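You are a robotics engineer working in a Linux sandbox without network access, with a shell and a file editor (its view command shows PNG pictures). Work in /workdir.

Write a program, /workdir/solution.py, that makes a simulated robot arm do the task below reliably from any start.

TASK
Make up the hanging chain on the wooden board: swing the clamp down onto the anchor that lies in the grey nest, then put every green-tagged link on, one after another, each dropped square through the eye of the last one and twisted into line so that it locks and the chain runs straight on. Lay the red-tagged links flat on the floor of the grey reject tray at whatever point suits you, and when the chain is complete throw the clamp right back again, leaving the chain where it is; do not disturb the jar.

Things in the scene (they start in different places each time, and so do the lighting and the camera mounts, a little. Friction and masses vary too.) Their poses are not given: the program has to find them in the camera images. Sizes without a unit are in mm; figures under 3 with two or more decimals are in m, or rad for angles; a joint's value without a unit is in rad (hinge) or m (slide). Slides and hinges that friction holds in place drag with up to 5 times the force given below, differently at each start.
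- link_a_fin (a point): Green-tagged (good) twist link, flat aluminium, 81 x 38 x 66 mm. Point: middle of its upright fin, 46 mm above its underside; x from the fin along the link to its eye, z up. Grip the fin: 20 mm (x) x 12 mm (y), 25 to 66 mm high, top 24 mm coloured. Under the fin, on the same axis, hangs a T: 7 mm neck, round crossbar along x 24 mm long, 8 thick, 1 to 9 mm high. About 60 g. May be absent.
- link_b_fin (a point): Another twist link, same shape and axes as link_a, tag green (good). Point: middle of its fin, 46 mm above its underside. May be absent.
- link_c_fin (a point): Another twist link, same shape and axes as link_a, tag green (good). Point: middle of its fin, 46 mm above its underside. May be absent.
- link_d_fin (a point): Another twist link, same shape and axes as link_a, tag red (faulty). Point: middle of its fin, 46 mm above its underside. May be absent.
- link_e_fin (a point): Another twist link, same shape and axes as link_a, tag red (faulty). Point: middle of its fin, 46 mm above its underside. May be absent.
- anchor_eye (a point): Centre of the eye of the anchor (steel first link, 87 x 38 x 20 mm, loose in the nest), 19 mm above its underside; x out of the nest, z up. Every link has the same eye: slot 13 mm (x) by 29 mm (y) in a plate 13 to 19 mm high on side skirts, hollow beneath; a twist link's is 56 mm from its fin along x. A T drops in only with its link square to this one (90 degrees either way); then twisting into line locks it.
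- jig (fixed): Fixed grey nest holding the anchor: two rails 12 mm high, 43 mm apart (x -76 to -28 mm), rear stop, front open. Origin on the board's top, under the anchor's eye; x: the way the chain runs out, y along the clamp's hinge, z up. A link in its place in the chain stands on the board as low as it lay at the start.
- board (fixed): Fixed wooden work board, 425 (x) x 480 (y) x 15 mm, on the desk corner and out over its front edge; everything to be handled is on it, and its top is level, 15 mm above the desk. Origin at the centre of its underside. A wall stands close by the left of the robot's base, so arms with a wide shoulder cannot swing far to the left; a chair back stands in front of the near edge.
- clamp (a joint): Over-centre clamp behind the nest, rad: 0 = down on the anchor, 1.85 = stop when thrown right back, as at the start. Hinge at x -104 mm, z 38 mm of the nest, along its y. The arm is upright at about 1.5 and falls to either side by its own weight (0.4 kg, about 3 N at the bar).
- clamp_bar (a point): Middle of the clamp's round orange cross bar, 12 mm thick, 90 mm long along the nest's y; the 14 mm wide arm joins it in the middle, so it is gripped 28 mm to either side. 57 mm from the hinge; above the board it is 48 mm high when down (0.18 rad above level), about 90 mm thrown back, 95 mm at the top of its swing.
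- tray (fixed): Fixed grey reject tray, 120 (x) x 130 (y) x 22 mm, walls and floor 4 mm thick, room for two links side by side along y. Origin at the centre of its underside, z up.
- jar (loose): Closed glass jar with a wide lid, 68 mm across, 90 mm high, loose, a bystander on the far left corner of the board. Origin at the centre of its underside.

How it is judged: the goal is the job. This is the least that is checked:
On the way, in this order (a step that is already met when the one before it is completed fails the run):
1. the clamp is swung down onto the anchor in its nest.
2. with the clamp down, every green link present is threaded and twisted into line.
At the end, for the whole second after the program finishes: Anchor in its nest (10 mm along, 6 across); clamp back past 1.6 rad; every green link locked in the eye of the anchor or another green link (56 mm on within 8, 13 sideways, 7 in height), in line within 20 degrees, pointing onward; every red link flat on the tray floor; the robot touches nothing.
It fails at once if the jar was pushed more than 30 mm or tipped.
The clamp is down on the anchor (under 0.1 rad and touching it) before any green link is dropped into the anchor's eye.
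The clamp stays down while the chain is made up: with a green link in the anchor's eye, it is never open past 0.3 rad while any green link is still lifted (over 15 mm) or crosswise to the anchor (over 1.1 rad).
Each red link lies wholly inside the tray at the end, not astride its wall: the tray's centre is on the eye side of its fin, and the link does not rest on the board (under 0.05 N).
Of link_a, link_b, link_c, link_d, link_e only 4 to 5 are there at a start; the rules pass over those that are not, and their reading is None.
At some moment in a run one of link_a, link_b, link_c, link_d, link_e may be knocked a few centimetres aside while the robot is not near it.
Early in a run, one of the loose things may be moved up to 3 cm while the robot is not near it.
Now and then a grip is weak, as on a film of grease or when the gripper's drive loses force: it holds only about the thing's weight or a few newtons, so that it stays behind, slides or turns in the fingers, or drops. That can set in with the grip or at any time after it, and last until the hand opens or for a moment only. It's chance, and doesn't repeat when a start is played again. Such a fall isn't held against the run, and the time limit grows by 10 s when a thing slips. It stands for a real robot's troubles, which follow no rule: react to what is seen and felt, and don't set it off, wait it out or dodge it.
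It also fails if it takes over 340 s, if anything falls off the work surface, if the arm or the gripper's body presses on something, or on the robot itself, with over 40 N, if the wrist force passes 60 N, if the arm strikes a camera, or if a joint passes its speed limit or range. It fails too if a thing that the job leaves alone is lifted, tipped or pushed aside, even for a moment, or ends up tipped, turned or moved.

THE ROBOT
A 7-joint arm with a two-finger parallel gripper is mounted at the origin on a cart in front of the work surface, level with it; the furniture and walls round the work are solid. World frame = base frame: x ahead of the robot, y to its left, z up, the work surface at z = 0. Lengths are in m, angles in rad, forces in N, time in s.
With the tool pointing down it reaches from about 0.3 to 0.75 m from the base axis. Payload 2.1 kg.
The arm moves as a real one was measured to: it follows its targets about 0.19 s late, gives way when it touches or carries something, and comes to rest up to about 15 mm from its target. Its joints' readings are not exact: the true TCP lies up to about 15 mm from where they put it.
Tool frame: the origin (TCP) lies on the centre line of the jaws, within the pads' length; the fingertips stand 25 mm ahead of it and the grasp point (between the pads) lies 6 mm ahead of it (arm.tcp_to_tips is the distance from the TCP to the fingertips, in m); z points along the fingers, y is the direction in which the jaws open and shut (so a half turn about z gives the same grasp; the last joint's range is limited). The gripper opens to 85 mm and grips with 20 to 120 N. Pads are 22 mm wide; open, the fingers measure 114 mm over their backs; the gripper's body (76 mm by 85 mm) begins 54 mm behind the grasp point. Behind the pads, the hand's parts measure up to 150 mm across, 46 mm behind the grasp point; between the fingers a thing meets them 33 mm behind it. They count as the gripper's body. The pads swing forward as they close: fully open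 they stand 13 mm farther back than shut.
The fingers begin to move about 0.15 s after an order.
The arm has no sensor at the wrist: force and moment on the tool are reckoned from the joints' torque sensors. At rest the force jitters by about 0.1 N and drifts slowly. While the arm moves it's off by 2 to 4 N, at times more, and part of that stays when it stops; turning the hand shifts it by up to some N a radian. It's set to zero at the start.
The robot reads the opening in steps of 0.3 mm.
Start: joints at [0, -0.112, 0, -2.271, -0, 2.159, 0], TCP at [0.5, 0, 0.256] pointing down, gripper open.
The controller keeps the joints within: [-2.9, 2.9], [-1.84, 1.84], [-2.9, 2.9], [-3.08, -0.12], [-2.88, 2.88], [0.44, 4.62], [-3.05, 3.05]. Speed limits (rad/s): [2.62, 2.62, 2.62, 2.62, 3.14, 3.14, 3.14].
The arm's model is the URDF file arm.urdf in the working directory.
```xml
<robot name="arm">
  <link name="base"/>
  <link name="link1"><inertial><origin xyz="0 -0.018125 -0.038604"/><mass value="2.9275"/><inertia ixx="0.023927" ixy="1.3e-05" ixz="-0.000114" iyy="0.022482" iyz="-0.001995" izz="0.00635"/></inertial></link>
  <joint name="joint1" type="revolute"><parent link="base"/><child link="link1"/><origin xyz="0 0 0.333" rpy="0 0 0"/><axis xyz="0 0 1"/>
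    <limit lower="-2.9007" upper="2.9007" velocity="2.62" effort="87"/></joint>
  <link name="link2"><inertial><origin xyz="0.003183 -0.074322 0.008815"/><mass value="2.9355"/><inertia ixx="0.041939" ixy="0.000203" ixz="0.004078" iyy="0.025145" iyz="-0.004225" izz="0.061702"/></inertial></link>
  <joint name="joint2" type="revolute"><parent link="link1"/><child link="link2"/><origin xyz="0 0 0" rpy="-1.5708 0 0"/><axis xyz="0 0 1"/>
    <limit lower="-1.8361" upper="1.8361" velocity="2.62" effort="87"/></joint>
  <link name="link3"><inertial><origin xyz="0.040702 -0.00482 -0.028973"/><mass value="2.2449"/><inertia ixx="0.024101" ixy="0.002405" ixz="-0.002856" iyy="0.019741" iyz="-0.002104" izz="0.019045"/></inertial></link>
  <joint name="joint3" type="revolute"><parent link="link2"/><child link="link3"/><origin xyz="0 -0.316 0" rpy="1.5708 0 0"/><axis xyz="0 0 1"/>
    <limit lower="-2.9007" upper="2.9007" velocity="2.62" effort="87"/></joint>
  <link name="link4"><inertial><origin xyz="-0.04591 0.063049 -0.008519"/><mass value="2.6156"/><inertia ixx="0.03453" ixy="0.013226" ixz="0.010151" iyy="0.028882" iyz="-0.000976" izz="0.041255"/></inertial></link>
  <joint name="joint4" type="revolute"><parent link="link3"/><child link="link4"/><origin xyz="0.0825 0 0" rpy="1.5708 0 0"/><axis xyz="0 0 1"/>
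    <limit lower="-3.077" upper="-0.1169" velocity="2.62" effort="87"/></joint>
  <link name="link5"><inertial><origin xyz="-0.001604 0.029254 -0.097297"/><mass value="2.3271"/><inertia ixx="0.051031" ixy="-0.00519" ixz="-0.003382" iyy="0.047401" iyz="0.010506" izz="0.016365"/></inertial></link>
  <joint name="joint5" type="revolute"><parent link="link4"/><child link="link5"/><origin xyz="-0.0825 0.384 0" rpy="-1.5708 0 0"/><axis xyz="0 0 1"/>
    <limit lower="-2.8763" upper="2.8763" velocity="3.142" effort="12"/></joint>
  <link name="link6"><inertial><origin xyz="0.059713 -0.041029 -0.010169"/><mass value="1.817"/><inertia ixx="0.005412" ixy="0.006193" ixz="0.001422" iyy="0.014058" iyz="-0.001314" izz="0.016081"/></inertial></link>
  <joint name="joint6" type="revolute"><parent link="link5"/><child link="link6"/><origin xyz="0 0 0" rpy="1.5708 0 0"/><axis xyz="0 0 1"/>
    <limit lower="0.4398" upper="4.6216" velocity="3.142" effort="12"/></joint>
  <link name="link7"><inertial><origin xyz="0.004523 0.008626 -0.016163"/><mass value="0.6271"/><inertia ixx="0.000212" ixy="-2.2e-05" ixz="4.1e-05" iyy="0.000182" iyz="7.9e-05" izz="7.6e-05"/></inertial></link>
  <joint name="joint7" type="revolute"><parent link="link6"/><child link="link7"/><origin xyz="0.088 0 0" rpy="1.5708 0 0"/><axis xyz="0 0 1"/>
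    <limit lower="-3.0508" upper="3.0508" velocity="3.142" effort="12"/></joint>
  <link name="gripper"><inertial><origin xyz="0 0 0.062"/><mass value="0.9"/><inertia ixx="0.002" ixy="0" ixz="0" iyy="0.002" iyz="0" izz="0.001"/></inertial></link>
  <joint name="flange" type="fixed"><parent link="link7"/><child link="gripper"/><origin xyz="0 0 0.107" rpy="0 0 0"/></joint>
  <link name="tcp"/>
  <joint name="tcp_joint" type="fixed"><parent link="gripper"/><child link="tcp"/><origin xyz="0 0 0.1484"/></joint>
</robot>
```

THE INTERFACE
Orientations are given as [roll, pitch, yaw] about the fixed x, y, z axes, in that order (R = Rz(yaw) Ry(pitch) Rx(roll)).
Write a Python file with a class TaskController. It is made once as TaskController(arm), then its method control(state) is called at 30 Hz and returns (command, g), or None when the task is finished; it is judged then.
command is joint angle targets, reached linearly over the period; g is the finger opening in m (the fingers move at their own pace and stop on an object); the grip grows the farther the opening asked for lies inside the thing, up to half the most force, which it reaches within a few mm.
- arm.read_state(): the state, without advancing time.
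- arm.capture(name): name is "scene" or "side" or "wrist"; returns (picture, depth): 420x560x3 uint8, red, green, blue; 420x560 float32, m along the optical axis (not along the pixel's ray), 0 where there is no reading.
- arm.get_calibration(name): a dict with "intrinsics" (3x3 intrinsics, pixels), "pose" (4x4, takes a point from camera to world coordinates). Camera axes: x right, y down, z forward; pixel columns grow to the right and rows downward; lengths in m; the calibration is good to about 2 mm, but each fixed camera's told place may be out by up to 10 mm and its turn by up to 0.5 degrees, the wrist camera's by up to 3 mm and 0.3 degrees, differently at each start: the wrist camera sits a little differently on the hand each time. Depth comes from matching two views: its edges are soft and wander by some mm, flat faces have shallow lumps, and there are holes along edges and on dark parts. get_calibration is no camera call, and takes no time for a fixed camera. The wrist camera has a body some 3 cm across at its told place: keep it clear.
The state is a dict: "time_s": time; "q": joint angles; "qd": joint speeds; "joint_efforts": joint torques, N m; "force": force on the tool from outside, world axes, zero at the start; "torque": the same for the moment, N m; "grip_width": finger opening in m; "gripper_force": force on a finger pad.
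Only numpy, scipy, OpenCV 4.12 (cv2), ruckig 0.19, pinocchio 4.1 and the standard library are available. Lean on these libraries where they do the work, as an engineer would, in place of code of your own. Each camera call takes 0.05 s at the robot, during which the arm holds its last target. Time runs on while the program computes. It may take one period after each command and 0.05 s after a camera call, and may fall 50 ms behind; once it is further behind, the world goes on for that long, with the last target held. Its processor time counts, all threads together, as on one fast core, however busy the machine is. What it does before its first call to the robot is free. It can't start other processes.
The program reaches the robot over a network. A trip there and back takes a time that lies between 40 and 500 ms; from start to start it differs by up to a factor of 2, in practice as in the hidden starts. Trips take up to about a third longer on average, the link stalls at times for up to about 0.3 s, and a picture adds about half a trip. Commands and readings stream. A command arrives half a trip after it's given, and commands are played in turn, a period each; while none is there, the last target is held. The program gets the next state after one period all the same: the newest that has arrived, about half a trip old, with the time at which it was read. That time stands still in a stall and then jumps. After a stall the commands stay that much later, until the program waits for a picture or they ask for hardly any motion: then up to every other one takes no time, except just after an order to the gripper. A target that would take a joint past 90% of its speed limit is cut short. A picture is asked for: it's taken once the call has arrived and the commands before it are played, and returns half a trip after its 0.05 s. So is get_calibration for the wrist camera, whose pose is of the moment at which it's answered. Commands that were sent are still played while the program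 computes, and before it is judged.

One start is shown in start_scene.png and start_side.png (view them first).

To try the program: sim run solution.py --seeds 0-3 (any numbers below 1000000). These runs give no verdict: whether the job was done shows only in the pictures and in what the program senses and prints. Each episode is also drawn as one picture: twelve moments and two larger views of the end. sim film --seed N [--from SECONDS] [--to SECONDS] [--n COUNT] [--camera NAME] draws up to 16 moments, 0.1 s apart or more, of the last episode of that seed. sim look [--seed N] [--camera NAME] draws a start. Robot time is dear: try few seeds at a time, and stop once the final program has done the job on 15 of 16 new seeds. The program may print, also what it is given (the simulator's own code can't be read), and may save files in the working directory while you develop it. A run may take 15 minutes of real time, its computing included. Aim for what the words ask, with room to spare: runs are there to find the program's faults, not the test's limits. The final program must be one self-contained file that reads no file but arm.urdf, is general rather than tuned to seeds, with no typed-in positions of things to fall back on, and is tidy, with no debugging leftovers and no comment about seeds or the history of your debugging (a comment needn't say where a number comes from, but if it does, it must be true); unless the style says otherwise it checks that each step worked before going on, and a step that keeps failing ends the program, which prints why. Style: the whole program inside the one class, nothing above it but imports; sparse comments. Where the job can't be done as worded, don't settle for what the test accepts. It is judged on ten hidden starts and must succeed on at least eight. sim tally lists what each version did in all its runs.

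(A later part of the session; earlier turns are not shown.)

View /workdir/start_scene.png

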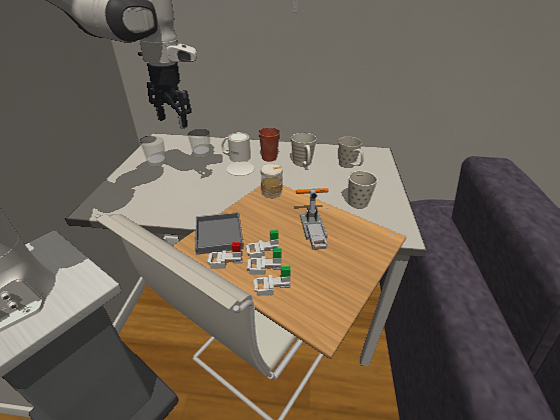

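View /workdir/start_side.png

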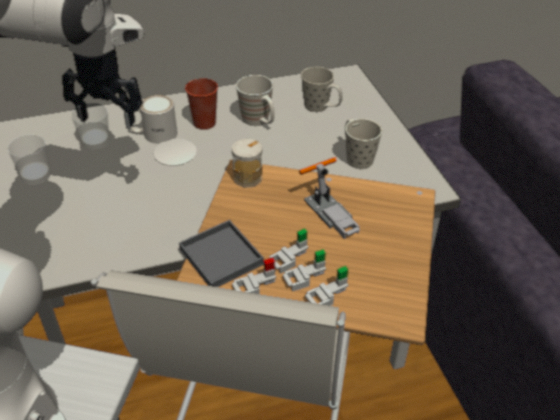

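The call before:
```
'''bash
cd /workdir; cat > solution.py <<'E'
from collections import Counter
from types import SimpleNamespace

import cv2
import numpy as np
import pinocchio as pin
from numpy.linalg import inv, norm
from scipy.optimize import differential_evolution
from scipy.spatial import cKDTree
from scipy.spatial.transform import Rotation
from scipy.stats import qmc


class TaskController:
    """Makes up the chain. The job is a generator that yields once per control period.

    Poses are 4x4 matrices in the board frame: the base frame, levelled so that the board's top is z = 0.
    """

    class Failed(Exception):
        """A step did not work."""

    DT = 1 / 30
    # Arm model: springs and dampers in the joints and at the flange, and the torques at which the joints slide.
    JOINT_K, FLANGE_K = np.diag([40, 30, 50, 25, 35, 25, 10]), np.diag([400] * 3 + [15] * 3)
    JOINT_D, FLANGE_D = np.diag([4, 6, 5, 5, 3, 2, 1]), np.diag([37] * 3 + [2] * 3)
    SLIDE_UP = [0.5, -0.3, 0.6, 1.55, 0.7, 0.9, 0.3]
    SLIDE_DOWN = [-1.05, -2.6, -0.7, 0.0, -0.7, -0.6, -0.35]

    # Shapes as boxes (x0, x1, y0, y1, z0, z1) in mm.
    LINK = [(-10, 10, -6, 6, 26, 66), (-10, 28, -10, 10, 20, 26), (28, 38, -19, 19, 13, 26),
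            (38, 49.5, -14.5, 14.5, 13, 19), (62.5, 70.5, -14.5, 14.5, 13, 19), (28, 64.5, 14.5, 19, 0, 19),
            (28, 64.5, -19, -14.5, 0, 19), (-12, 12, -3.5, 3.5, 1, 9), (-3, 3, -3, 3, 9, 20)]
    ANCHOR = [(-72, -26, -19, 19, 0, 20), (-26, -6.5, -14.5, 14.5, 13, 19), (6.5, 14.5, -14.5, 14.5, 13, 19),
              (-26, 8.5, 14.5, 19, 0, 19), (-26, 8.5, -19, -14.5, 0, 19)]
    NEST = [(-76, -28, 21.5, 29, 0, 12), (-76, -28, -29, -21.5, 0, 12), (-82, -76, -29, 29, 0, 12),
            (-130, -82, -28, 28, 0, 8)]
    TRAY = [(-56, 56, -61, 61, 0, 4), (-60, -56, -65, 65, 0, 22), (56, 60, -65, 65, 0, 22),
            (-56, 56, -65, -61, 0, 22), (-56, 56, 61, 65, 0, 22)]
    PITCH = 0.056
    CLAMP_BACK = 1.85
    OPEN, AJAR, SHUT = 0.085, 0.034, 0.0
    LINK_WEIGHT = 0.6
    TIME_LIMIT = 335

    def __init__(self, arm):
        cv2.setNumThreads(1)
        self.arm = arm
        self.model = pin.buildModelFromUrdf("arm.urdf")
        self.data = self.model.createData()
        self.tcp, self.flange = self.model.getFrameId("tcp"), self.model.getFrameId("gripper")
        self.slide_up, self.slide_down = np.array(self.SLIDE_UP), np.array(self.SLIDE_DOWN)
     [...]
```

```text
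   3.9    fit v0 ['link'] [ 371.  -498.6   -0.5] [  0.   -0.  130.3] sc 0.55 cpu 0.10
   3.9    fit v0 ['link'] [ 493.1 -376.3   -0.4] [  0.   -0.  127.1] sc 0.52 cpu 0.15
   3.9    fit v0 ['link'] [ 449.2 -410.2   -0.6] [  0.   -0.  133.2] sc 0.49 cpu 0.11
   3.9    fit v0 ['link'] [ 448.9 -410.4   -0.4] [  1.2   0.5 133.4] sc 0.68 cpu 0.10
   3.9    fit v0 ['link'] [ 448.6 -410.8   -0.6] [  1.6   0.5 133.1] sc 0.68 cpu 0.19
   3.9    fit v0 ['link'] [ 450.  -409.3   -0.7] [ -0.1  -0.1 135. ] sc 0.66 cpu 0.11
   3.9    fit v0 ['link'] [ 448.7 -410.4   -0.7] [  1.4   0.1 133.1] sc 0.68 cpu 0.15
   3.9    fit v0 ['link'] [ 449.5 -409.8   -0.6] [ -1.   -0.1 133.4] sc 0.51 cpu 0.19
   3.9    fit v0 ['link'] [ 400.1 -456.5   -0.5] [  0.   -0.  129.6] sc 0.52 cpu 0.10
   3.9    fit v0 ['tray'] [ 407.2 -250.1    0. ] [ 0.  -0.  38.1] sc 0.73 cpu 0.06
   3.9    fit v0 ['tray'] [ 400.6 -249.4    0. ] [  0.   -0.  127.3] sc 0.84 cpu 0.05
   6.9    fit v1 ['link'] [ 370.9 -496.3   -0.6] [  0.  -0. 130.] sc 0.58 cpu 0.13
   6.9    fit v1 ['link'] [ 492.5 -374.2   -0.5] [  0.   -0.  126.8] sc 0.50 cpu 0.13
   6.9    fit v1 ['link'] [ 449.1 -407.6   -0.6] [  0.   -0.  133.3] sc 0.47 cpu 0.15
   6.9    fit v1 ['link'] [ 448.6 -408.2   -0.4] [  1.7   0.4 134.2] sc 0.68 cpu 0.14
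   6.9    fit v1 ['link'] [ 448.3 -408.7   -0.3] [  2.3   0.4 132.8] sc 0.69 cpu 0.15
   6.9    fit v1 ['link'] [ 448.9 -408.2   -0.4] [  1.6   0.1 134.2] sc 0.67 cpu 0.14
   6.9    fit v1 ['link'] [ 448.8 -407.8   -0.6] [  0.8  -0.1 133.4] sc 0.69 cpu 0.13
   6.9    fit v1 ['link'] [ 449.2 -407.6   -0.8] [ -0.1  -0.3 133.4] sc 0.47 cpu 0.17
   6.9    fit v1 ['link'] [ 400.  -454.3   -0.4] [  0.   -0.  129.4] sc 0.52 cpu 0.14
   6.9    fit v1 [] [ 720.7 -340.1    0. ] [ 0.  -0.  44.2] sc -0.46 cpu 0.05
   6.9    fit v1 [] [ 531.  -499.9    0. ] [   0.     0.  -143.8] sc 0.72 cpu 0.05
   6.9    fit v1 ['anchor'] [ 532.2 -500.    -0.4] [   0.     0.  -144.2] sc 0.72 cpu 0.10
   6.9    fit v1 ['nest'] [ 533.5 -499.     0. ] [   0.     0.  -143.2] sc 0.50 cpu 0.06
   6.9    fit v1 ['bar'] [ 638.5 -423.1   89.7] [   0.     0.  -143.8] sc 0.58 cpu 0.04
   6.9 [-2.9  1.5  0.6] [0. 0. 0.]
   9.8    fit v2 ['link'] [ 370.9 -494.8   -0.6] [  0.   -0.  130.1] sc 0.59 cpu 0.12
   9.8    fit v2 ['link'] [ 492.8 -372.8   -0.4] [  0.   -0.  126.9] sc 0.44 cpu 0.12
   9.8    fit v2 ['link'] [ 492.7 -373.    -0.1] [  1.2   0.2 127.6] sc 0.57 cpu 0.11
   9.8    fit v2 ['link'] [ 492.7 -372.9   -0.3] [  1.2   0.2 127.6] sc 0.57 cpu 0.12
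   9.8    fit v2 ['link'] [ 492.9 -372.7   -0.2] [ -0.    0.2 127.7] sc 0.57 cpu 0.11
   9.8    fit v2 ['link'] [ 492.6 -373.    -0.2] [  0.3   0.2 127.2] sc 0.57 cpu 0.11
   9.8    fit v2 ['link'] [ 493.1 -372.2   -0.4] [ -0.9  -0.2 127.9] sc 0.45 cpu 0.19
   9.8    fit v2 ['link'] [ 449.1 -406.2   -0.2] [  0.   -0.  132.2] sc 0.37 cpu 0.10
   9.8    fit v2 ['link'] [ 448.8 -406.4   -0.3] [  1.1   0.2 133.6] sc 0.53 cpu 0.12
   9.8    fit v2 ['link'] [ 448.4 -406.9   -0.4] [  1.7   0.2 132. ] sc 0.53 cpu 0.18
   9.8    fit v2 ['link'] [ 448.8 -406.7   -0.2] [  1.3   0.1 132.5] sc 0.52 cpu 0.13
   9.8    fit v2 ['link'] [ 448.9 -406.4   -0.2] [  1.1   0.  132.8] sc 0.52 cpu 0.14
   9.8    fit v2 ['link'] [ 448.9 -406.4   -0.3] [  1.   -0.  132.9] sc 0.37 cpu 0.18
   9.8    fit v2 ['link'] [ 400.7 -452.6   -0.5] [  0.   -0.  130.1] sc 0.46 cpu 0.19
   9.8    fit v2 ['link'] [ 399.7 -453.7   -0.1] [  2.6   0.7 128.6] sc 0.63 cpu 0.12
   9.8    fit v2 ['link'] [ 399.6 -453.6   -0.4] [  2.4   0.4 128.4] sc 0.64 cpu 0.15
   9.8    fit v2 ['link'] [ 399.5 -453.7   -0.3] [  2.6   0.4 128.4] sc 0.63 cpu 0.14
   9.8    fit v2 ['link'] [ 399.5 -453.6   -0.4] [  2.5   0.4 128.5] sc 0.64 cpu 0.14
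   9.8    fit v2 ['link'] [ 399.9 -453.6   -0.1] [  1.5   0.5 128.4] sc 0.46 cpu 0.18
   9.8    fit v2 ['tray'] [ 614.5 -445.2    0. ] [ 0.  -0.  37.7] sc -0.18 cpu 0.08
   9.8    fit v2 ['tray'] [ 614.3 -454.3    0. ] [  0.  -0. 121.] sc -0.17 cpu 0.07
   9.8    fit v2 [] [ 724.5 -340.7   -0. ] [ 0.  -0.  44.8] sc -0.22 cpu 0.05
   9.8    fit v2 [] [ 531.8 -497.8    0. ] [   0.     0.  -142.7] sc 0.71 cpu 0.06
   9.8    fit v2 ['anchor'] [ 532.3 -498.2   -0.3] [   0.     0.  -143.8] sc 0.76 cpu 0.13
   9.8    fit v2 ['nest'] [ 533.8 -496.5    0. ] [   0.     0.  -143.6] sc 0.52 cpu 0.05
   9.8    fit v2 ['bar'] [ 637.6 -418.8   89.6] [   0.     0.  -142.7] sc 0.48 cpu 0.05
   9.8 [-2.7  1.2  0.5] [ 0. -0.  0.]
  13.3    fit v3 ['link'] [ 448.7 -402.7   -0.6] [  0.   -0.  133.4] sc 0.49 cpu 0.13
  13.3    fit v3 ['link'] [ 447.9 -403.    -1.2] [  1.   -0.3 133.1] sc 0.61 cpu 0.12
  13.3    fit v3 ['link'] [ 448.5 -402.4   -1.1] [  0.1  -0.4 133.7] sc 0.61 cpu 0.12
  13.3    fit v3 ['link'] [ 448.4 -402.7   -1. ] [  0.5  -0.4 133.5] sc 0.61 cpu 0.13
  13.3    fit v3 ['link'] [ 448.1 -402.8   -1.2] [  0.3  -0.5 133.3] sc 0.61 cpu 0.12
  13.3    fit v3 ['link'] [ 448.6 -402.7   -0.7] [  0.   -0.1 133.4] sc 0.49 cpu 0.23
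  13.3    fit v3 ['link'] [ 492.  -369.    -0.7] [  0.   -0.  127.1] sc 0.52 cpu 0.16
  13.3    fit v3 ['link'] [ 370.1 -491.7   -0.5] [  0.   -0.  137.8] sc 0.22 cpu 0.11
  13.3    fit v3 ['link'] [ 371.  -490.9   -0.8] [ -2.1  -0.2 131.2] sc 0.41 cpu 0.14
  13.3    fit v3 ['link'] [ 370.7 -491.2   -0.9] [ -1.7   0.  130.1] sc 0.42 cpu 0.14
  13.3    fit v3 ['link'] [ 371.5 -490.5   -1.1] [ -2.8  -0.5 131.7] sc 0.41 cpu 0.13
  13.3    fit v3 ['link'] [ 371.1 -490.8   -0.9] [ -2.1  -0.1 131.4] sc 0.41 cpu 0.17
  13.3    fit v3 ['link'] [ 371.  -491.    -0.9] [ -1.6  -0.1 131.4] sc 0.34 cpu 0.19
  13.3    fit v3 ['link'] [ 399.7 -449.1   -0.6] [  0.   -0.  129.8] sc 0.42 cpu 0.13
  13.3    fit v3 ['link'] [ 399.5 -449.    -1. ] [  0.2  -0.4 129.9] sc 0.55 cpu 0.09
  13.3    fit v3 ['link'] [ 399.5 -447.9   -1. ] [ -0.3  -0.5 130.2] sc 0.54 cpu 0.12
  13.3    fit v3 ['link'] [ 399.5 -449.    -1.1] [  0.8  -0.4 130.1] sc 0.55 cpu 0.14
  13.3    fit v3 ['link'] [ 399.7 -448.8   -0.9] [  0.4  -0.4 130.3] sc 0.55 cpu 0.17
  13.3    fit v3 ['link'] [ 399.9 -448.9   -0.7] [ -0.3   0.  130.1] sc 0.42 cpu 0.17
  13.3    fit v3 ['tray'] [ 634.6 -436.1    0. ] [ 0.  -0.  30.6] sc -0.08 cpu 0.07
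  13.3    fit v3 ['tray'] [ 638.2 -437.     0. ] [  0.   -0.  125.2] sc -0.05 cpu 0.04
  13.3    fit v3 ['anchor'] [ 531.3 -495.    -0.4] [   0.     0.  -144.3] sc 0.71 cpu 0.11
  13.3    fit v3 ['nest'] [ 533.4 -492.6    0. ] [   0.     0.  -144.6] sc 0.57 cpu 0.05
  13.3    fit v3 ['bar'] [ 625.7 -419.1   93.8] [   0.     0.  -142.7] sc 0.00 cpu 0.00
  13.3 [ 6.8 -5.8  4.7] [ 0. -0.  0.]
  16.7    fit v4 ['link'] [ 493.1 -373.3   -0.4] [  0.   -0.  127.6] sc 0.66 cpu 0.10
  16.7    fit v4 ['link'] [ 449.5 -406.7   -0.3] [  0.  -0. 134.] sc 0.62 cpu 0.14
  16.7    fit v4 ['link'] [ 371.4 -496.3   -0.3] [  0.   -0.  130.4] sc 0.60 cpu 0.10
  16.7    fit v4 ['link'] [ 401.3 -453.5   -0.3] [  0.   -0.  130.7] sc 0.61 cpu 0.12
  16.7    fit v4 ['tray'] [ 393.9 -245.8    0. ] [ 0.  -0.  36.8] sc 0.40 cpu 0.04
  16.7    fit v4 ['tray'] [ 400.3 -247.2    0. ] [  0.   -0.  128.5] sc 0.47 cpu 0.05
  19.2    fit v5 ['link'] [ 493.2 -372.8   -0.5] [  0.   -0.  127.5] sc 0.65 cpu 0.09
  19.2    fit v5 ['link'] [ 450.1 -406.    -0.4] [  0.   -0.  134.3] sc 0.61 cpu 0.11
  19.2    fit v5 ['link'] [ 368.8 -492.    -0.5] [  0.    0.  -53.4] sc -0.10 cpu 0.10
  19.2    fit v5 ['link'] [ 371.5 -496.2   -0. ] [  2.1   0.9 130.6] sc 0.72 cpu 0.11
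  19.2    fit v5 ['link'] [ 371.4 -496.2   -0. ] [  2.3   0.7 130.5] sc 0.72 cpu 0.11
  19.2    fit v5 ['link'] [ 371.1 -495.6   -0.6] [  1.5  -0.1 130.4] sc 0.72 cpu 0.14
  19.2    fit v5 ['link'] [ 363.3 -502.2    0.4] [  5.6   1.4 112.6] sc 0.37 cpu 0.10
  19.2    fit v5 ['link'] [ 371.5 -495.8   -0.4] [  1.4  -0.1 130.4] sc 0.56 cpu 0.17
  19.2    fit v5 ['link'] [ 401.6 -452.7   -0.3] [  0.   -0.  130.2] sc 0.61 cpu 0.14
  19.2    fit v5 ['tray'] [ 394.1 -245.2    0. ] [ 0.  -0.  37.4] sc 0.35 cpu 0.05
  19.2    fit v5 ['tray'] [ 399.9 -246.9    0. ] [  0.   -0.  127.4] sc 0.36 cpu 0.05
  30.8    fit v6 ['link'] [ 493.1 -372.5   -0.4] [  0.   -0.  127.3] sc 0.67 cpu 0.13
  30.8    fit v6 ['link'] [ 449.9 -406.    -0.5] [  0.   -0.  134.3] sc 0.63 cpu 0.12
  30.8    fit v6 ['link'] [ 372.  -495.2   -0.4] [  0.   -0.  130.5] sc 0.61 cpu 0.07
  30.8    fit v6 ['link'] [ 393.7 -449.5   -0.4] [   0.     0.  -174.3] sc -0.15 cpu 0.15
  30.8    fit v6 ['link'] [ 401.2 -452.8   -0.2] [  0.6   0.6 130.8] sc 0.69 cpu 0.12
  30.8    fit v6 ['link'] [ 393.4 -456.3  -13. ] [ 7.5  5.1 97.1] sc 0.20 cpu 0.12
  30.8    fit v6 ['link'] [ 380.4 -440.9  -22.9] [ -13.9  -22.  -167.9] sc 0.09 cpu 0.06
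  30.8    fit v6 ['link'] [ 392.8 -450.   -15.4] [  4.5   3.5 103.7] sc 0.26 cpu 0.16
  30.8    fit v6 ['link'] [ 401.8 -452.6   -0.1] [ -0.7   0.3 130.5] sc 0.53 cpu 0.18
  30.8    fit v6 ['tray'] [ 394.1 -245.5    0. ] [ 0.  -0.  36.8] sc 0.33 cpu 0.06
  30.8    fit v6 ['tray'] [ 400.8 -246.8    0. ] [  0.   -0.  127.7] sc 0.35 cpu 0.05
```

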